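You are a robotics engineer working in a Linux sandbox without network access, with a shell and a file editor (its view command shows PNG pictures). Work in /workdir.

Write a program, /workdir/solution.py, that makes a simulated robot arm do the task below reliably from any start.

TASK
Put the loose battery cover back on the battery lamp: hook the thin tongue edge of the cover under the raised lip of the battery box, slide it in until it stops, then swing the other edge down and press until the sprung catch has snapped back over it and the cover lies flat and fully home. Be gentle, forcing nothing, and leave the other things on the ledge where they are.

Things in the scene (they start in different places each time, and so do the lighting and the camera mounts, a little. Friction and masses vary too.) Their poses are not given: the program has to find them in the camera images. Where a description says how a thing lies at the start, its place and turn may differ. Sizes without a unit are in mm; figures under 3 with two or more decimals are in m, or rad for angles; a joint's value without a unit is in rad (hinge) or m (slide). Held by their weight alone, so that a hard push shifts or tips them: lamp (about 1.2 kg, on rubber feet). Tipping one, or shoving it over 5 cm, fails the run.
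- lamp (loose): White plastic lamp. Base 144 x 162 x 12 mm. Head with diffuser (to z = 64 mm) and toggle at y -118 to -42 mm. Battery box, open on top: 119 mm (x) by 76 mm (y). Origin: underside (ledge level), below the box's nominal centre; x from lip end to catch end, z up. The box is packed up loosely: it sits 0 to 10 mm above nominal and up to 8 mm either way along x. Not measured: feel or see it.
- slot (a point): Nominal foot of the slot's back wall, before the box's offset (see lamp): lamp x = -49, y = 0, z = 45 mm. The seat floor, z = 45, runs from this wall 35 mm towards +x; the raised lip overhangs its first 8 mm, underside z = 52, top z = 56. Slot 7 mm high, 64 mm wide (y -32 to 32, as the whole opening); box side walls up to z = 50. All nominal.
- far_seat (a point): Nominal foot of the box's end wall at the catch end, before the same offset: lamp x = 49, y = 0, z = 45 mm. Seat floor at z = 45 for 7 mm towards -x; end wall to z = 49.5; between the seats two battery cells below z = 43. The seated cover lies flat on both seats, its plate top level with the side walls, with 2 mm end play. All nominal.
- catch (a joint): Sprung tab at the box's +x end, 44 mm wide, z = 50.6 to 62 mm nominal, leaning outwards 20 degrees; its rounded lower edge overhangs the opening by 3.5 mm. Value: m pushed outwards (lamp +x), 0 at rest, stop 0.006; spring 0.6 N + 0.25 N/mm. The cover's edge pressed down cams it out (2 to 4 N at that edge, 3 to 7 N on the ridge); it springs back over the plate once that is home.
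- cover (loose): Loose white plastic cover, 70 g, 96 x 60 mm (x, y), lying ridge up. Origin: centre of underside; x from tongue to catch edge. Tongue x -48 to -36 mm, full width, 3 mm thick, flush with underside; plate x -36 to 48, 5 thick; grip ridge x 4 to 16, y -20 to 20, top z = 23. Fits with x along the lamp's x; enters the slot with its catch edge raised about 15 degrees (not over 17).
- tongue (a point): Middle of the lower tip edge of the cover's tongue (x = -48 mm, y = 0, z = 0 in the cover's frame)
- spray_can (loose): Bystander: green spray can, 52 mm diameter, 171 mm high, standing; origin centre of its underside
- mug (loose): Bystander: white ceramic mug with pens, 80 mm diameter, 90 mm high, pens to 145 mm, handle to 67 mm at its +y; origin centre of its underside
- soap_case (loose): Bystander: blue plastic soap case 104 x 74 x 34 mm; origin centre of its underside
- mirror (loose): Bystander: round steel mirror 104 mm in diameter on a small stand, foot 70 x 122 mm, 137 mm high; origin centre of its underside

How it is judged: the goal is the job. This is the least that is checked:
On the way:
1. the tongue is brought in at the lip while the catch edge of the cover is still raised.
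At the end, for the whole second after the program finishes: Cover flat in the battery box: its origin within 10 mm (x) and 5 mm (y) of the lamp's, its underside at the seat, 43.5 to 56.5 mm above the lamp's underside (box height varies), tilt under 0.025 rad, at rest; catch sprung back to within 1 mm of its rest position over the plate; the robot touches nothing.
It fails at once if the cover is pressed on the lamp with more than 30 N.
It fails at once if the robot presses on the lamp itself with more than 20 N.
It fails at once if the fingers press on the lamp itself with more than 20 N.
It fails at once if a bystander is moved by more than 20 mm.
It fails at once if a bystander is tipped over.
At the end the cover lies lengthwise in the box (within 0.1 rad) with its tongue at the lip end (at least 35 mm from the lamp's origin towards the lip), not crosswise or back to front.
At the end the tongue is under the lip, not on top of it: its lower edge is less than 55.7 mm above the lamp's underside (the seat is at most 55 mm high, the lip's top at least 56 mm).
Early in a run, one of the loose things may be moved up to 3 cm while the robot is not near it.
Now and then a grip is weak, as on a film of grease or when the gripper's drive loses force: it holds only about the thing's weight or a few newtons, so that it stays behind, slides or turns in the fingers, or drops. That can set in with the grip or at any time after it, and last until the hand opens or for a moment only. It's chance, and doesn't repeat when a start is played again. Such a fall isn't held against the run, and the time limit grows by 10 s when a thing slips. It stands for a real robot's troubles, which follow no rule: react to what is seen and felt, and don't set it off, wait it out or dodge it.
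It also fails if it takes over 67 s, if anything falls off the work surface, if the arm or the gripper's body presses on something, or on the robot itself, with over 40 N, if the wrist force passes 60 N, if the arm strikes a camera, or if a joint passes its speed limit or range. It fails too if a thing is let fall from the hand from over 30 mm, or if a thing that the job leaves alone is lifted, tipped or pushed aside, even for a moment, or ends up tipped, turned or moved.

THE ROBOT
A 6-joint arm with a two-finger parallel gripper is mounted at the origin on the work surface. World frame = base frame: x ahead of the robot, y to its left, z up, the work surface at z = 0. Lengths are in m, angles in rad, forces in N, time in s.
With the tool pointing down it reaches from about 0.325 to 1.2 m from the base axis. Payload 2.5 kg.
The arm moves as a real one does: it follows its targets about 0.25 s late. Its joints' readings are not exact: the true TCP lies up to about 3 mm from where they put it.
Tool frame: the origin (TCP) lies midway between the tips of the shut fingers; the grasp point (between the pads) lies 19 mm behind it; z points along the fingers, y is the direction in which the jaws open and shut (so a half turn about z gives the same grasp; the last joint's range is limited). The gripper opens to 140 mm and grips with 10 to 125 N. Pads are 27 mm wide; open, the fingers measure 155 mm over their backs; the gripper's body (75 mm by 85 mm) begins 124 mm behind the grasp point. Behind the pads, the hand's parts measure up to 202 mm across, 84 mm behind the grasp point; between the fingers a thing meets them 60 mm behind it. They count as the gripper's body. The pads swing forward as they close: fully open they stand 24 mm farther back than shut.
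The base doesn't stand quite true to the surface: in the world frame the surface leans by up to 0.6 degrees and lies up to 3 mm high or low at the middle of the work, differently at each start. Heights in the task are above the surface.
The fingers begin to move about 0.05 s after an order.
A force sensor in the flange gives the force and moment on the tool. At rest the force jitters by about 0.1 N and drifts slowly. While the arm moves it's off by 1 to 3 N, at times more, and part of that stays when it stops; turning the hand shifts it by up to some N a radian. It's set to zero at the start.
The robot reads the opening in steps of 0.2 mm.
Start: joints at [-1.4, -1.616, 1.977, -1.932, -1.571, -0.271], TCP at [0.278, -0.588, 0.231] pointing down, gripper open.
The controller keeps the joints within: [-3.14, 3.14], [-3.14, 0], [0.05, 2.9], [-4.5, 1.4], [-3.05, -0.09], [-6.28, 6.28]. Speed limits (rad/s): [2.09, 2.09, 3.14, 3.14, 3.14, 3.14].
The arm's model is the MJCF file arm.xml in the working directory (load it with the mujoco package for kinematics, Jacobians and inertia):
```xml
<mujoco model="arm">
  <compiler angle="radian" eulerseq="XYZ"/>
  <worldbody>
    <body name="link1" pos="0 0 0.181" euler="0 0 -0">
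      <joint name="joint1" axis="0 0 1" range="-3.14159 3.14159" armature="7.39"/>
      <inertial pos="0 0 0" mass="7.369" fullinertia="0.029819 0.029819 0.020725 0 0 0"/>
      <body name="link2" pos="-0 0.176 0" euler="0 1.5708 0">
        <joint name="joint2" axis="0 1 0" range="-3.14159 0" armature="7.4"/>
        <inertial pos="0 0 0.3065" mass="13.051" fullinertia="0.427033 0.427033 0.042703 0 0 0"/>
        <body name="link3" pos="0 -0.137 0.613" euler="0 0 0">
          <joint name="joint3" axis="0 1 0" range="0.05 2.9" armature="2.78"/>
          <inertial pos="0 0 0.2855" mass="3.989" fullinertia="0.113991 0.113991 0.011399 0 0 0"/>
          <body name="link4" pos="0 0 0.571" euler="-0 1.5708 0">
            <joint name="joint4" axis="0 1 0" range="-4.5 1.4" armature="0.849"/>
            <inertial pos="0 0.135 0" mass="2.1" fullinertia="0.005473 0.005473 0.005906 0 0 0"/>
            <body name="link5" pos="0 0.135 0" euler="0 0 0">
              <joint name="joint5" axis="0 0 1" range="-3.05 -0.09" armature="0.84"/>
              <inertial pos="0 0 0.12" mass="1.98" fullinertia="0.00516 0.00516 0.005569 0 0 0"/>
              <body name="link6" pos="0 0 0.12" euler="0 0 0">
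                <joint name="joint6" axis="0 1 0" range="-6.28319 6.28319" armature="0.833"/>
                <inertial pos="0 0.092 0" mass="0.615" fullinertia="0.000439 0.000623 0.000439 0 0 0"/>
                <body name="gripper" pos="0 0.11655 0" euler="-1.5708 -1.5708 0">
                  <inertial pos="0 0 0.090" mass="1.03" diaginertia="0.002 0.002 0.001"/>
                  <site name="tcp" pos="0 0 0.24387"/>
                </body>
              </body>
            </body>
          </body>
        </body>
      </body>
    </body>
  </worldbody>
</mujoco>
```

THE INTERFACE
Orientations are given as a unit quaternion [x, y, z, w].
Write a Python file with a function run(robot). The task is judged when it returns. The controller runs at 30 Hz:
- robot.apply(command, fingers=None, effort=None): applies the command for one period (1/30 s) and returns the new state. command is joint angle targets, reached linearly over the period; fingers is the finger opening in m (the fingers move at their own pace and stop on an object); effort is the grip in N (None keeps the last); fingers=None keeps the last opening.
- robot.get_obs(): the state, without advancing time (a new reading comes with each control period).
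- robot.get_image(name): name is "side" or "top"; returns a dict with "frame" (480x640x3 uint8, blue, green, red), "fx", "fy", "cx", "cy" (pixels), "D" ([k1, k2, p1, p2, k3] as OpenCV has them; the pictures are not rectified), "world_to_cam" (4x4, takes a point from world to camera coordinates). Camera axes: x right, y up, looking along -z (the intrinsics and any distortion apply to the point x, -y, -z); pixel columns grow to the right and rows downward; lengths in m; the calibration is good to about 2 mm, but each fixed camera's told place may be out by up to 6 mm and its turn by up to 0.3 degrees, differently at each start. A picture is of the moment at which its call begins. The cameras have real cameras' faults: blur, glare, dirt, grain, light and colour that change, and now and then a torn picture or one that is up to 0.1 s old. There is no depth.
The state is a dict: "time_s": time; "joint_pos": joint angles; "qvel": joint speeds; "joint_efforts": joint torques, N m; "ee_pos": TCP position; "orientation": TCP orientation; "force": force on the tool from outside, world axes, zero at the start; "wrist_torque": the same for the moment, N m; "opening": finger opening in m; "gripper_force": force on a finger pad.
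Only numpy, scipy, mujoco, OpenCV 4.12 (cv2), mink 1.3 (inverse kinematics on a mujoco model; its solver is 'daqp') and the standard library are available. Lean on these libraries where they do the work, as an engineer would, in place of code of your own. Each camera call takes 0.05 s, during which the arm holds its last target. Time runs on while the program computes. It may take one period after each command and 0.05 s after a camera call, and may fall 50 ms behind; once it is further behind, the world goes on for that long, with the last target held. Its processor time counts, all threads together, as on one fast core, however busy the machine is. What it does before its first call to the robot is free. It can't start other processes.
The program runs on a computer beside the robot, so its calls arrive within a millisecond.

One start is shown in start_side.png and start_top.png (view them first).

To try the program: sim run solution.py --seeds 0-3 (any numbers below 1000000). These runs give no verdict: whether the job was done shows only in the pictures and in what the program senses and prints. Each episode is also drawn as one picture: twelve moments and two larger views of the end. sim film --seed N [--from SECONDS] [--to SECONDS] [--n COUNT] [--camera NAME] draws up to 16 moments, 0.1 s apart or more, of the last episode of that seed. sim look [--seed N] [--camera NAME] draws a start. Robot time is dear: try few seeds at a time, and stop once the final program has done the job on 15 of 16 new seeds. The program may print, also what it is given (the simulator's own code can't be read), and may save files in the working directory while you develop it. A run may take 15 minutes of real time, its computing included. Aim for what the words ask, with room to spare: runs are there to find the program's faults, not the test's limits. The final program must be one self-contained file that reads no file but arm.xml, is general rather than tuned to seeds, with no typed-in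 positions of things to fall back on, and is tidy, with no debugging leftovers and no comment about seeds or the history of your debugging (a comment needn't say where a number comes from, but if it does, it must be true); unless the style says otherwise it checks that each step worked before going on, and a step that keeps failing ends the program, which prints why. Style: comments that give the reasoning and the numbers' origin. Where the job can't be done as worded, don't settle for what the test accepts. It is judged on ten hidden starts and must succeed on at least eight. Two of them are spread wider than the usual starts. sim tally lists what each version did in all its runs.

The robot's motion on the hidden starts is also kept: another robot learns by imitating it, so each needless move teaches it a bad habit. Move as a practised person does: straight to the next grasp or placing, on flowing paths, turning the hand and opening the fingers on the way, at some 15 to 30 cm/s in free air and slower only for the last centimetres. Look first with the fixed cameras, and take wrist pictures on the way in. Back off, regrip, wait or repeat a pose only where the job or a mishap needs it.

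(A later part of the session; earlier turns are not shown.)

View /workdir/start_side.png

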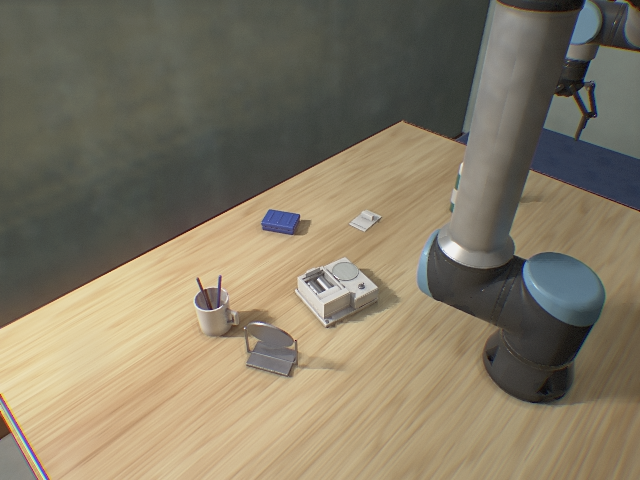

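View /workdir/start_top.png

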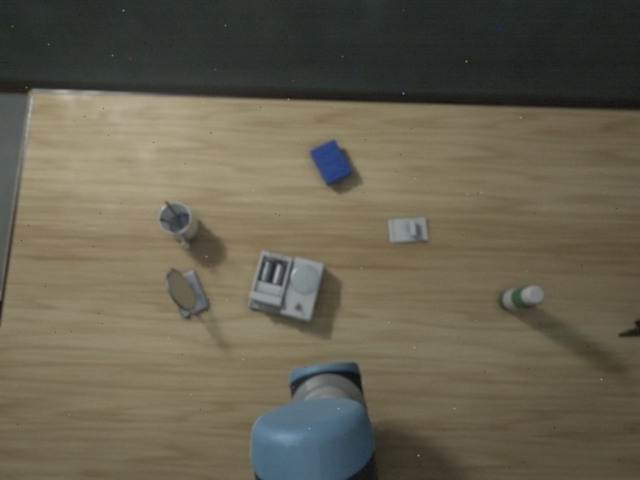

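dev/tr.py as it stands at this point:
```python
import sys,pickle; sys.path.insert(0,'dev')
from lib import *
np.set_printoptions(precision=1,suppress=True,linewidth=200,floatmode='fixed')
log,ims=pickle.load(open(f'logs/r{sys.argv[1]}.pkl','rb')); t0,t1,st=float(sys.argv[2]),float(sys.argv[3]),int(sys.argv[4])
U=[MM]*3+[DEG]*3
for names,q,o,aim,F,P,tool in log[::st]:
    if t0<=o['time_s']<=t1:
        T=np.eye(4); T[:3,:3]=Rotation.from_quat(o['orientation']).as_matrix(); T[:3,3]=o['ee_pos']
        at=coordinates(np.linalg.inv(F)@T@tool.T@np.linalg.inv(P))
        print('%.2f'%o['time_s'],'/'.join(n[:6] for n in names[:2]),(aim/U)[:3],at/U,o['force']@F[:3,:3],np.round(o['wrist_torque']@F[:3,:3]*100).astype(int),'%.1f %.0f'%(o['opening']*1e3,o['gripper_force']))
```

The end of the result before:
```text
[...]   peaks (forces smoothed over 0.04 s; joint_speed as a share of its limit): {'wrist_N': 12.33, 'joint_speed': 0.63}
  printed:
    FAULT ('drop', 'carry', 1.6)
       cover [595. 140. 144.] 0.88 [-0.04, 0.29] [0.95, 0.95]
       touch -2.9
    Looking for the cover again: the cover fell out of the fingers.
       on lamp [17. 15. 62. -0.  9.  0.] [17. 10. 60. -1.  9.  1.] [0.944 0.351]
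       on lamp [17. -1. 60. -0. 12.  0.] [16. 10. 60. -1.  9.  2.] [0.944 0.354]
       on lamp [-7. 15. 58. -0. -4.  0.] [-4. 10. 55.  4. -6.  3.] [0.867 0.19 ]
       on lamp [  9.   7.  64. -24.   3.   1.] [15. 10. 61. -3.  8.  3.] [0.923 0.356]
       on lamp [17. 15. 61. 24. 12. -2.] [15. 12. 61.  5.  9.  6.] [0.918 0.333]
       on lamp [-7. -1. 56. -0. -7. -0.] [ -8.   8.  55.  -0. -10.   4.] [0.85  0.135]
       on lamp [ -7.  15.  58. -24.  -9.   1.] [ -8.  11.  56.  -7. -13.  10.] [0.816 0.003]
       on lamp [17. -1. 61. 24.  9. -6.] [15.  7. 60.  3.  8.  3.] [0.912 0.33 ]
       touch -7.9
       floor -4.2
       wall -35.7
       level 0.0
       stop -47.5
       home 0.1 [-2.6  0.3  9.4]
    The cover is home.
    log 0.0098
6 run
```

```bash
cd /workdir; python dev/tr.py 0.0158 9.2 18 3; ls -t pics | head -8; cp $(ls -t pics/film_*_7.png | head -1) pics/last.png
```

View /workdir/pics/last.png

```text
9.25 feel/square [-29.0 -33.1   1.6] [-29.1 -31.0   1.6   0.0  14.5   7.0] [-2.5  3.8 -2.0] [-24  72   3] 9.8 41
9.35 wait/regrip [-29.1 -31.6   1.6] [-29.1 -31.9   1.6   0.0  14.5   7.0] [-2.9  4.0 -2.0] [-5 71  6] 9.8 41
9.45 wait/regrip [-29.1 -31.6   1.6] [-29.0 -32.4   1.6  -0.0  14.5   7.0] [-2.6  3.5 -1.3] [-23  68   3] 26.8 0
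9.55 glide/regrip [-29.1 -31.6   1.7] [-29.0 -32.1   1.6   0.0  14.5   7.0] [-2.5  3.7 -1.2] [-21  68   4] 28.0 0
9.65 glide/regrip [-29.1 -31.6   2.0] [-29.1 -31.9   1.6   0.0  14.4   6.9] [-2.6  3.4 -1.2] [-22  67   3] 28.0 0
9.75 glide/regrip [-29.1 -31.6   2.3] [-29.1 -31.8   1.7  -0.0  14.2   6.7] [-2.7  3.6 -1.3] [-22  67   3] 28.0 0
9.85 glide/regrip [-29.1 -31.6   2.6] [-29.1 -31.7   1.9  -0.0  13.8   6.3] [-2.5  3.2 -1.5] [-18  63   3] 28.0 0
9.95 feel/grasp [ 0.0  0.0 -0.2] [-0.2 -0.1  0.8  0.1  0.8  0.8] [-2.7  3.2 -1.3] [-14  61   2] 28.0 0
10.05 feel/grasp [ 0.0  0.0 -0.7] [-0.0 -0.0  0.4  0.0  0.4  0.4] [-3.4  3.6 -1.0] [-12  60   1] 28.0 0
10.15 feel/grasp [ 0.0  0.0 -1.2] [ 0.0  0.0 -0.0  0.0  0.2  0.2] [-3.2  3.5 -1.0] [-11  60   1] 28.0 0
10.25 feel/grasp [ 0.0  0.0 -1.7] [ 0.0  0.0 -0.5  0.0  0.1  0.1] [-3.0  3.8 -0.9] [-11  59   1] 28.0 0
10.35 feel/grasp [ 0.0  0.0 -2.2] [ 0.0  0.0 -1.0  0.0  0.0  0.0] [-3.0  3.7 -1.1] [-11  60   1] 28.0 0
10.45 feel/grasp [ 0.0  0.0 -2.7] [ 0.0  0.0 -1.5  0.0  0.0  0.0] [-3.3  3.3 -0.8] [-11  60   1] 28.0 0
10.55 feel/grasp [ 0.0  0.0 -3.2] [ 0.0  0.0 -2.0  0.0  0.0  0.0] [-3.0  3.5 -0.5] [-11  60   1] 28.0 0
10.65 feel/grasp [ 0.0  0.0 -3.7] [ 0.0  0.0 -2.5  0.0  0.0  0.0] [-3.2  3.4 -0.8] [-11  61   1] 28.0 0
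10.75 feel/grasp [ 0.0  0.0 -4.2] [ 0.0  0.0 -3.0  0.0  0.0  0.0] [-3.3  3.7 -1.0] [-11  59   0] 28.0 0
10.85 feel/grasp [ 0.0  0.0 -4.7] [ 0.0  0.0 -3.5 -0.0  0.0  0.0] [-3.4  3.8 -0.9] [-11  60   1] 28.0 0
10.95 feel/grasp [ 0.0  0.0 -5.2] [ 0.0  0.0 -4.0 -0.0  0.0  0.0] [-3.1  3.9 -0.6] [-11  60   1] 28.0 0
11.05 feel/grasp [ 0.0  0.0 -5.7] [ 0.0  0.0 -4.5 -0.0  0.0  0.0] [-3.2  3.8 -0.6] [-10  60   1] 28.0 0
11.15 feel/grasp [ 0.0  0.0 -6.2] [ 0.0  0.0 -5.0 -0.0  0.0  0.0] [-3.1  3.7 -0.7] [-11  60   1] 28.0 0
11.25 feel/grasp [ 0.0  0.0 -6.7] [ 0.1  0.0 -5.4  0.0  0.0  0.0] [-3.1  3.7  1.7] [-19  66   2] 28.0 1
11.35 wait/grasp [ 0.0  0.0 -3.3] [ 0.3  0.0 -5.6  0.0  0.0  0.0] [-3.3  3.4  3.0] [-21  69   0] 28.0 2
11.45 wait/grasp [ 0.0  0.0 -3.3] [ 0.1  0.0 -4.8 -0.0  0.0  0.0] [-3.2  4.1 -0.8] [-11  61   0] 25.7 0
11.55 wait/grasp [ 0.0  0.0 -3.3] [ 0.1  0.1 -4.0 -0.0  0.0  0.0] [-3.1  5.2 -0.7] [39 73 -8] 9.6 43
11.65 wait/grasp [ 0.0  0.0 -3.3] [ 0.0  0.1 -3.7 -0.0  0.0  0.0] [-2.8  5.1 -2.3] [46 54 -7] 9.6 43
11.75 glide/regrip [-28.4 -31.3  -0.5] [-28.3 -31.2  -0.7   0.0  12.5   5.0] [-2.6  5.4 -2.3] [46 57  8] 9.6 43
11.85 glide/regrip [-28.4 -30.5  -0.2] [-28.4 -31.2  -0.7   0.0  12.5   5.0] [-2.5  5.4 -2.1] [43 58  7] 9.6 43
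11.95 glide/regrip [-28.6 -29.2   0.4] [-28.4 -31.0  -0.5   0.0  12.6   5.1] [-2.7  4.2 -2.1] [-1 64  5] 9.6 43
12.05 glide/regrip [-28.7 -27.6   1.2] [-28.5 -30.4  -0.2   0.0  12.8   5.3] [-2.4  3.6 -2.0] [-15  64   2] 9.6 43
12.15 glide/regrip [-28.9 -26.2   1.9] [-28.6 -29.3   0.3   0.0  13.1   5.6] [-2.5  3.6 -2.3] [-17  65   3] 9.6 43
12.25 glide/regrip [-29.0 -25.2   2.3] [-28.7 -28.1   0.9   0.0  13.5   6.0] [-2.5  4.4 -2.7] [-19  68   3] 9.6 43
12.35 wait/regrip [-29.0 -25.0   2.4] [-28.9 -26.8   1.5   0.0  13.9   6.4] [-2.5  3.8 -1.8] [-20  71   4] 9.6 43
12.45 wait/regrip [-29.0 -25.0   2.4] [-29.0 -26.0   1.9   0.0  14.2   6.7] [-2.8  3.3 -2.3] [-32  73   3] 11.5 8
12.55 feel/land [-29.0 -25.0   2.1] [-29.1 -25.5   2.1   0.0  14.4   6.9] [-2.4  2.9 -2.7] [-56  70  -1] 9.3 46
12.65 feel/land [-29.0 -25.0   1.2] [-29.1 -25.3   2.2  -0.0  14.4   6.9] [-2.3  2.4 -2.4] [-84  67  -3] 9.3 46
12.75 feel/land [-29.0 -25.0   0.3] [-29.0 -25.2   1.9  -0.0  14.5   7.0] [-2.9  1.6 -1.4] [-91  68  -5] 9.3 46
12.85 wait/land [-29.0 -25.0   3.4] [-29.0 -25.2   1.3  -0.0  14.5   7.0] [-2.9  1.2 -0.1] [-101   71   -6] 9.3 46
12.95 wait/land [-29.0 -25.0   3.4] [-29.1 -25.2   1.7  -0.0  14.5   7.0] [-2.8  1.1 -2.3] [-109   72   -6] 9.3 46
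13.05 feel/square [-29.0 -25.6   3.4] [-29.1 -25.2   2.4  -0.0  14.5   7.0] [-3.1  1.6 -2.3] [-99  77  -3] 9.3 46
13.15 feel/square [-29.0 -26.5   3.4] [-29.1 -25.3   2.9  -0.0  14.5   7.0] [-2.8  2.5 -2.5] [-69  76  -1] 9.3 46
13.25 feel/square [-29.0 -27.4   3.4] [-29.1 -25.7   3.1   0.0  14.5   7.0] [-2.8  4.0 -1.9] [-22  72   4] 9.3 46
13.35 feel/square [-29.0 -23.9   3.4] [-29.1 -26.3   3.3   0.0  14.5   7.0] [-2.8  3.4 -1.9] [-28  72   2] 9.3 46
13.45 feel/square [-29.0 -23.9   3.4] [-29.1 -25.9   3.3  -0.0  14.5   6.8] [-2.6  3.6 -2.0] [-27  73   3] 9.3 46
13.55 feel/square [-29.0 -23.9   3.4] [-29.1 -25.1   3.3  -0.0  14.5   6.3] [-2.7  1.3 -1.8] [-96  74  -4] 9.3 46
13.65 feel/square [-29.0 -23.9   3.4] [-29.0 -24.7   3.3  -0.0  14.5   5.5] [-3.0 -0.4 -0.9] [-165   72  -12] 9.3 46
13.75 feel/square [-29.0 -23.9   3.4] [-29.0 -24.5   3.3  -0.0  14.5   4.6] [-2.7 -2.3 -0.8] [-215   73  -20] 9.3 46
13.85 feel/square [-29.0 -23.9   3.4] [-29.0 -24.5   3.3  -0.0  14.5   3.6] [-2.8 -2.7 -0.4] [-236   74  -24] 9.3 46
13.95 feel/square [-29.0 -23.9   3.4] [-29.0 -24.5   3.3  -0.0  14.5   2.6] [-3.4 -2.8  0.8] [-239   83  -27] 9.3 47
14.05 wait/regrip [-29.0 -24.4   3.3] [-29.0 -24.4   3.4  -0.0  14.5   1.7] [-2.5 -0.7  1.1] [-164   50  -20] 11.5 12
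14.15 glide/regrip [-29.0 -24.4   3.3] [-29.0 -24.0   3.3   0.0  14.5   1.6] [-2.6  4.0 -1.1] [ 6 66  4] 27.8 0
14.25 glide/regrip [-29.0 -24.5   3.5] [-29.1 -24.2   3.3   0.0  14.5   1.9] [-2.5  3.8 -1.5] [ 0 68  3] 28.0 0
14.35 glide/regrip [-29.0 -24.7   3.8] [-29.1 -24.4   3.3  -0.0  14.4   1.9] [-2.7  3.7 -1.3] [-2 68  3] 28.0 0
14.45 glide/regrip [-29.0 -24.8   4.2] [-29.1 -24.5   3.5  -0.0  14.1   1.7] [-2.6  3.5 -1.3] [ 0 66  2] 28.0 0
14.55 glide/regrip [-29.0 -24.9   4.4] [-29.1 -24.7   3.7  -0.0  13.6   1.2] [-2.7  4.1 -1.1] [ 4 64  2] 28.0 0
14.65 feel/grasp [ 0.0  0.0 -0.3] [-0.1  0.1  0.7 -0.0  0.6  0.7] [-2.8  4.1 -0.3] [ 8 60  0] 28.0 0
14.75 feel/grasp [ 0.0  0.0 -0.8] [ 0.0  0.1  0.3 -0.0  0.3  0.4] [-2.6  3.9 -0.6] [10 59  0] 28.0 0
14.85 feel/grasp [ 0.0  0.0 -1.3] [ 0.0  0.0 -0.2  0.0  0.1  0.2] [-2.7  3.5 -0.3] [11 59  0] 28.0 0
14.95 feel/grasp [ 0.0  0.0 -1.8] [ 0.1  0.0 -0.6  0.0  0.1  0.1] [-2.7  3.8 -0.4] [ 9 58  0] 28.0 0
15.05 feel/grasp [ 0.0  0.0 -2.3] [ 0.0  0.0 -1.2  0.0  0.0  0.0] [-2.4  3.4 -0.8] [ 9 57  1] 28.0 0
15.15 feel/grasp [ 0.0  0.0 -2.8] [ 0.0  0.0 -1.6  0.0  0.0  0.0] [-2.7  3.5 -0.6] [ 9 59  0] 28.0 0
15.25 feel/grasp [ 0.0  0.0 -3.3] [ 0.0  0.0 -2.1 -0.0  0.0  0.0] [-2.7  3.8 -0.7] [ 9 58  0] 28.0 0
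15.35 feel/grasp [ 0.0  0.0 -3.8] [ 0.0 -0.0 -2.6 -0.0  0.0  0.0] [-2.4  3.3 -0.7] [ 9 59  0] 28.0 0
15.45 feel/grasp [ 0.0  0.0 -4.3] [ 0.0 -0.0 -3.1 -0.0  0.0  0.0] [-2.7  3.9 -0.0] [10 59  1] 28.0 0
15.55 feel/grasp [ 0.0  0.0 -4.8] [ 0.0 -0.0 -3.6 -0.0  0.0  0.0] [-2.7  3.6 -0.4] [10 58  1] 28.0 0
15.65 feel/grasp [ 0.0  0.0 -5.3] [ 0.0 -0.0 -4.1 -0.0  0.0  0.0] [-2.7  3.9 -0.4] [10 59 -1] 28.0 0
15.75 feel/grasp [ 0.0  0.0 -5.8] [ 0.0  0.0 -4.6 -0.0  0.0  0.0] [-3.0  4.1  0.0] [10 59  0] 28.0 0
15.85 feel/grasp [ 0.0  0.0 -6.3] [ 0.1  0.0 -5.1 -0.0  0.0  0.0] [-2.8  3.6  3.1] [ 3 68  0] 28.0 2
15.95 wait/grasp [ 0.0  0.0 -3.0] [ 0.3  0.1 -5.2 -0.0  0.0  0.0] [-2.8  3.4  3.9] [ 1 70  0] 28.0 2
16.05 wait/grasp [ 0.0  0.0 -3.0] [ 0.0  0.0 -4.5  0.0  0.0  0.0] [-3.1  3.6 -0.6] [10 59  0] 25.7 0
16.15 wait/grasp [ 0.0  0.0 -3.0] [ 0.1  0.0 -3.7  0.0  0.0  0.0] [-3.1  3.6 -0.4] [11 63  1] 9.6 43
16.25 wait/grasp [ 0.0  0.0 -3.0] [-0.0 -0.0 -3.3  0.0 -0.0 -0.0] [-3.6  3.5 -1.2] [10 65  0] 9.6 43
16.35 glide/regrip [-28.4 -24.9   1.5] [-28.4 -24.9   1.3   0.0  12.5  -0.0] [-3.0  3.3 -2.1] [ 9 65  3] 9.6 43
16.45 glide/regrip [-28.5 -24.9   1.9] [-28.4 -24.9   1.4  -0.0  12.5   0.0] [-2.9  3.7 -2.0] [10 65  3] 9.6 43
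16.55 glide/regrip [-28.6 -24.9   2.5] [-28.4 -24.9   1.6   0.0  12.6   0.3] [-2.7  3.8 -2.1] [12 63  4] 9.6 43
16.65 glide/regrip [-28.7 -25.0   3.3] [-28.5 -24.9   1.9   0.0  12.8   1.0] [-2.3  4.4 -2.4] [ 9 64  4] 9.6 43
16.75 glide/regrip [-28.9 -25.0   3.9] [-28.7 -24.9   2.2   0.0  13.1   2.2] [-2.6  3.8 -2.2] [ 2 67  3] 9.6 43
16.85 glide/regrip [-29.0 -25.0   4.4] [-28.8 -25.0   2.9  -0.0  13.5   3.6] [-2.8  3.6 -2.1] [-9 68  3] 9.6 43
16.95 wait/regrip [-29.0 -25.0   4.5] [-29.0 -25.1   3.4  -0.0  13.9   5.0] [-3.0  3.5 -1.9] [-18  72   3] 9.6 43
17.05 wait/regrip [-29.0 -25.0   4.5] [-29.0 -25.1   3.9  -0.0  14.2   6.0] [-2.6  3.7 -2.0] [-22  74   4] 9.6 43
17.15 feel/land [-29.0 -25.0   4.2] [-29.1 -25.1   4.2  -0.0  14.3   6.5] [-2.9  3.5 -2.3] [-24  74   3] 9.6 43
17.25 feel/land [-29.0 -25.0   3.3] [-29.1 -25.1   4.3  -0.0  14.4   6.8] [-2.4  3.3 -2.2] [-24  72   3] 9.6 43
17.35 feel/land [-29.0 -25.0   2.4] [-29.1 -25.0   4.0  -0.0  14.5   6.9] [-2.8  3.7 -2.0] [-24  73   4] 9.6 43
17.45 feel/land [-29.0 -25.0   1.5] [-29.1 -25.0   3.4  -0.0  14.5   7.0] [-2.5  3.8 -2.3] [-23  71   3] 9.6 43
17.55 feel/land [-29.0 -25.0   0.6] [-29.1 -25.0   2.6  -0.0  14.5   7.0] [-2.4  3.9 -2.5] [-24  72   4] 9.6 43
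17.65 feel/land [-29.0 -25.0  -0.3] [-29.1 -25.0   1.7   0.0  14.5   7.0] [-2.5  3.8 -2.2] [-23  72   4] 9.6 43
17.75 feel/land [-29.0 -25.0  -1.2] [-29.1 -25.0   0.9   0.0  14.5   7.0] [-2.3  3.6 -2.0] [-24  72   4] 9.6 43
17.85 feel/land [-29.0 -25.0  -2.1] [-29.0 -25.0   0.1  -0.0  14.5   7.0] [-3.1  3.8  0.4] [-26  77   3] 9.6 43
17.95 wait/land [-29.0 -25.0   1.7] [-28.9 -25.0  -0.5  -0.0  14.5   7.0] [-3.4  3.4  2.1] [-31  86   3] 9.6 43
film_35_7.png
film_35_6.png
film_35_5.png
film_35_4.png
film_35_3.png
film_35_2.png
film_29_6.png
film_29_5.png
```

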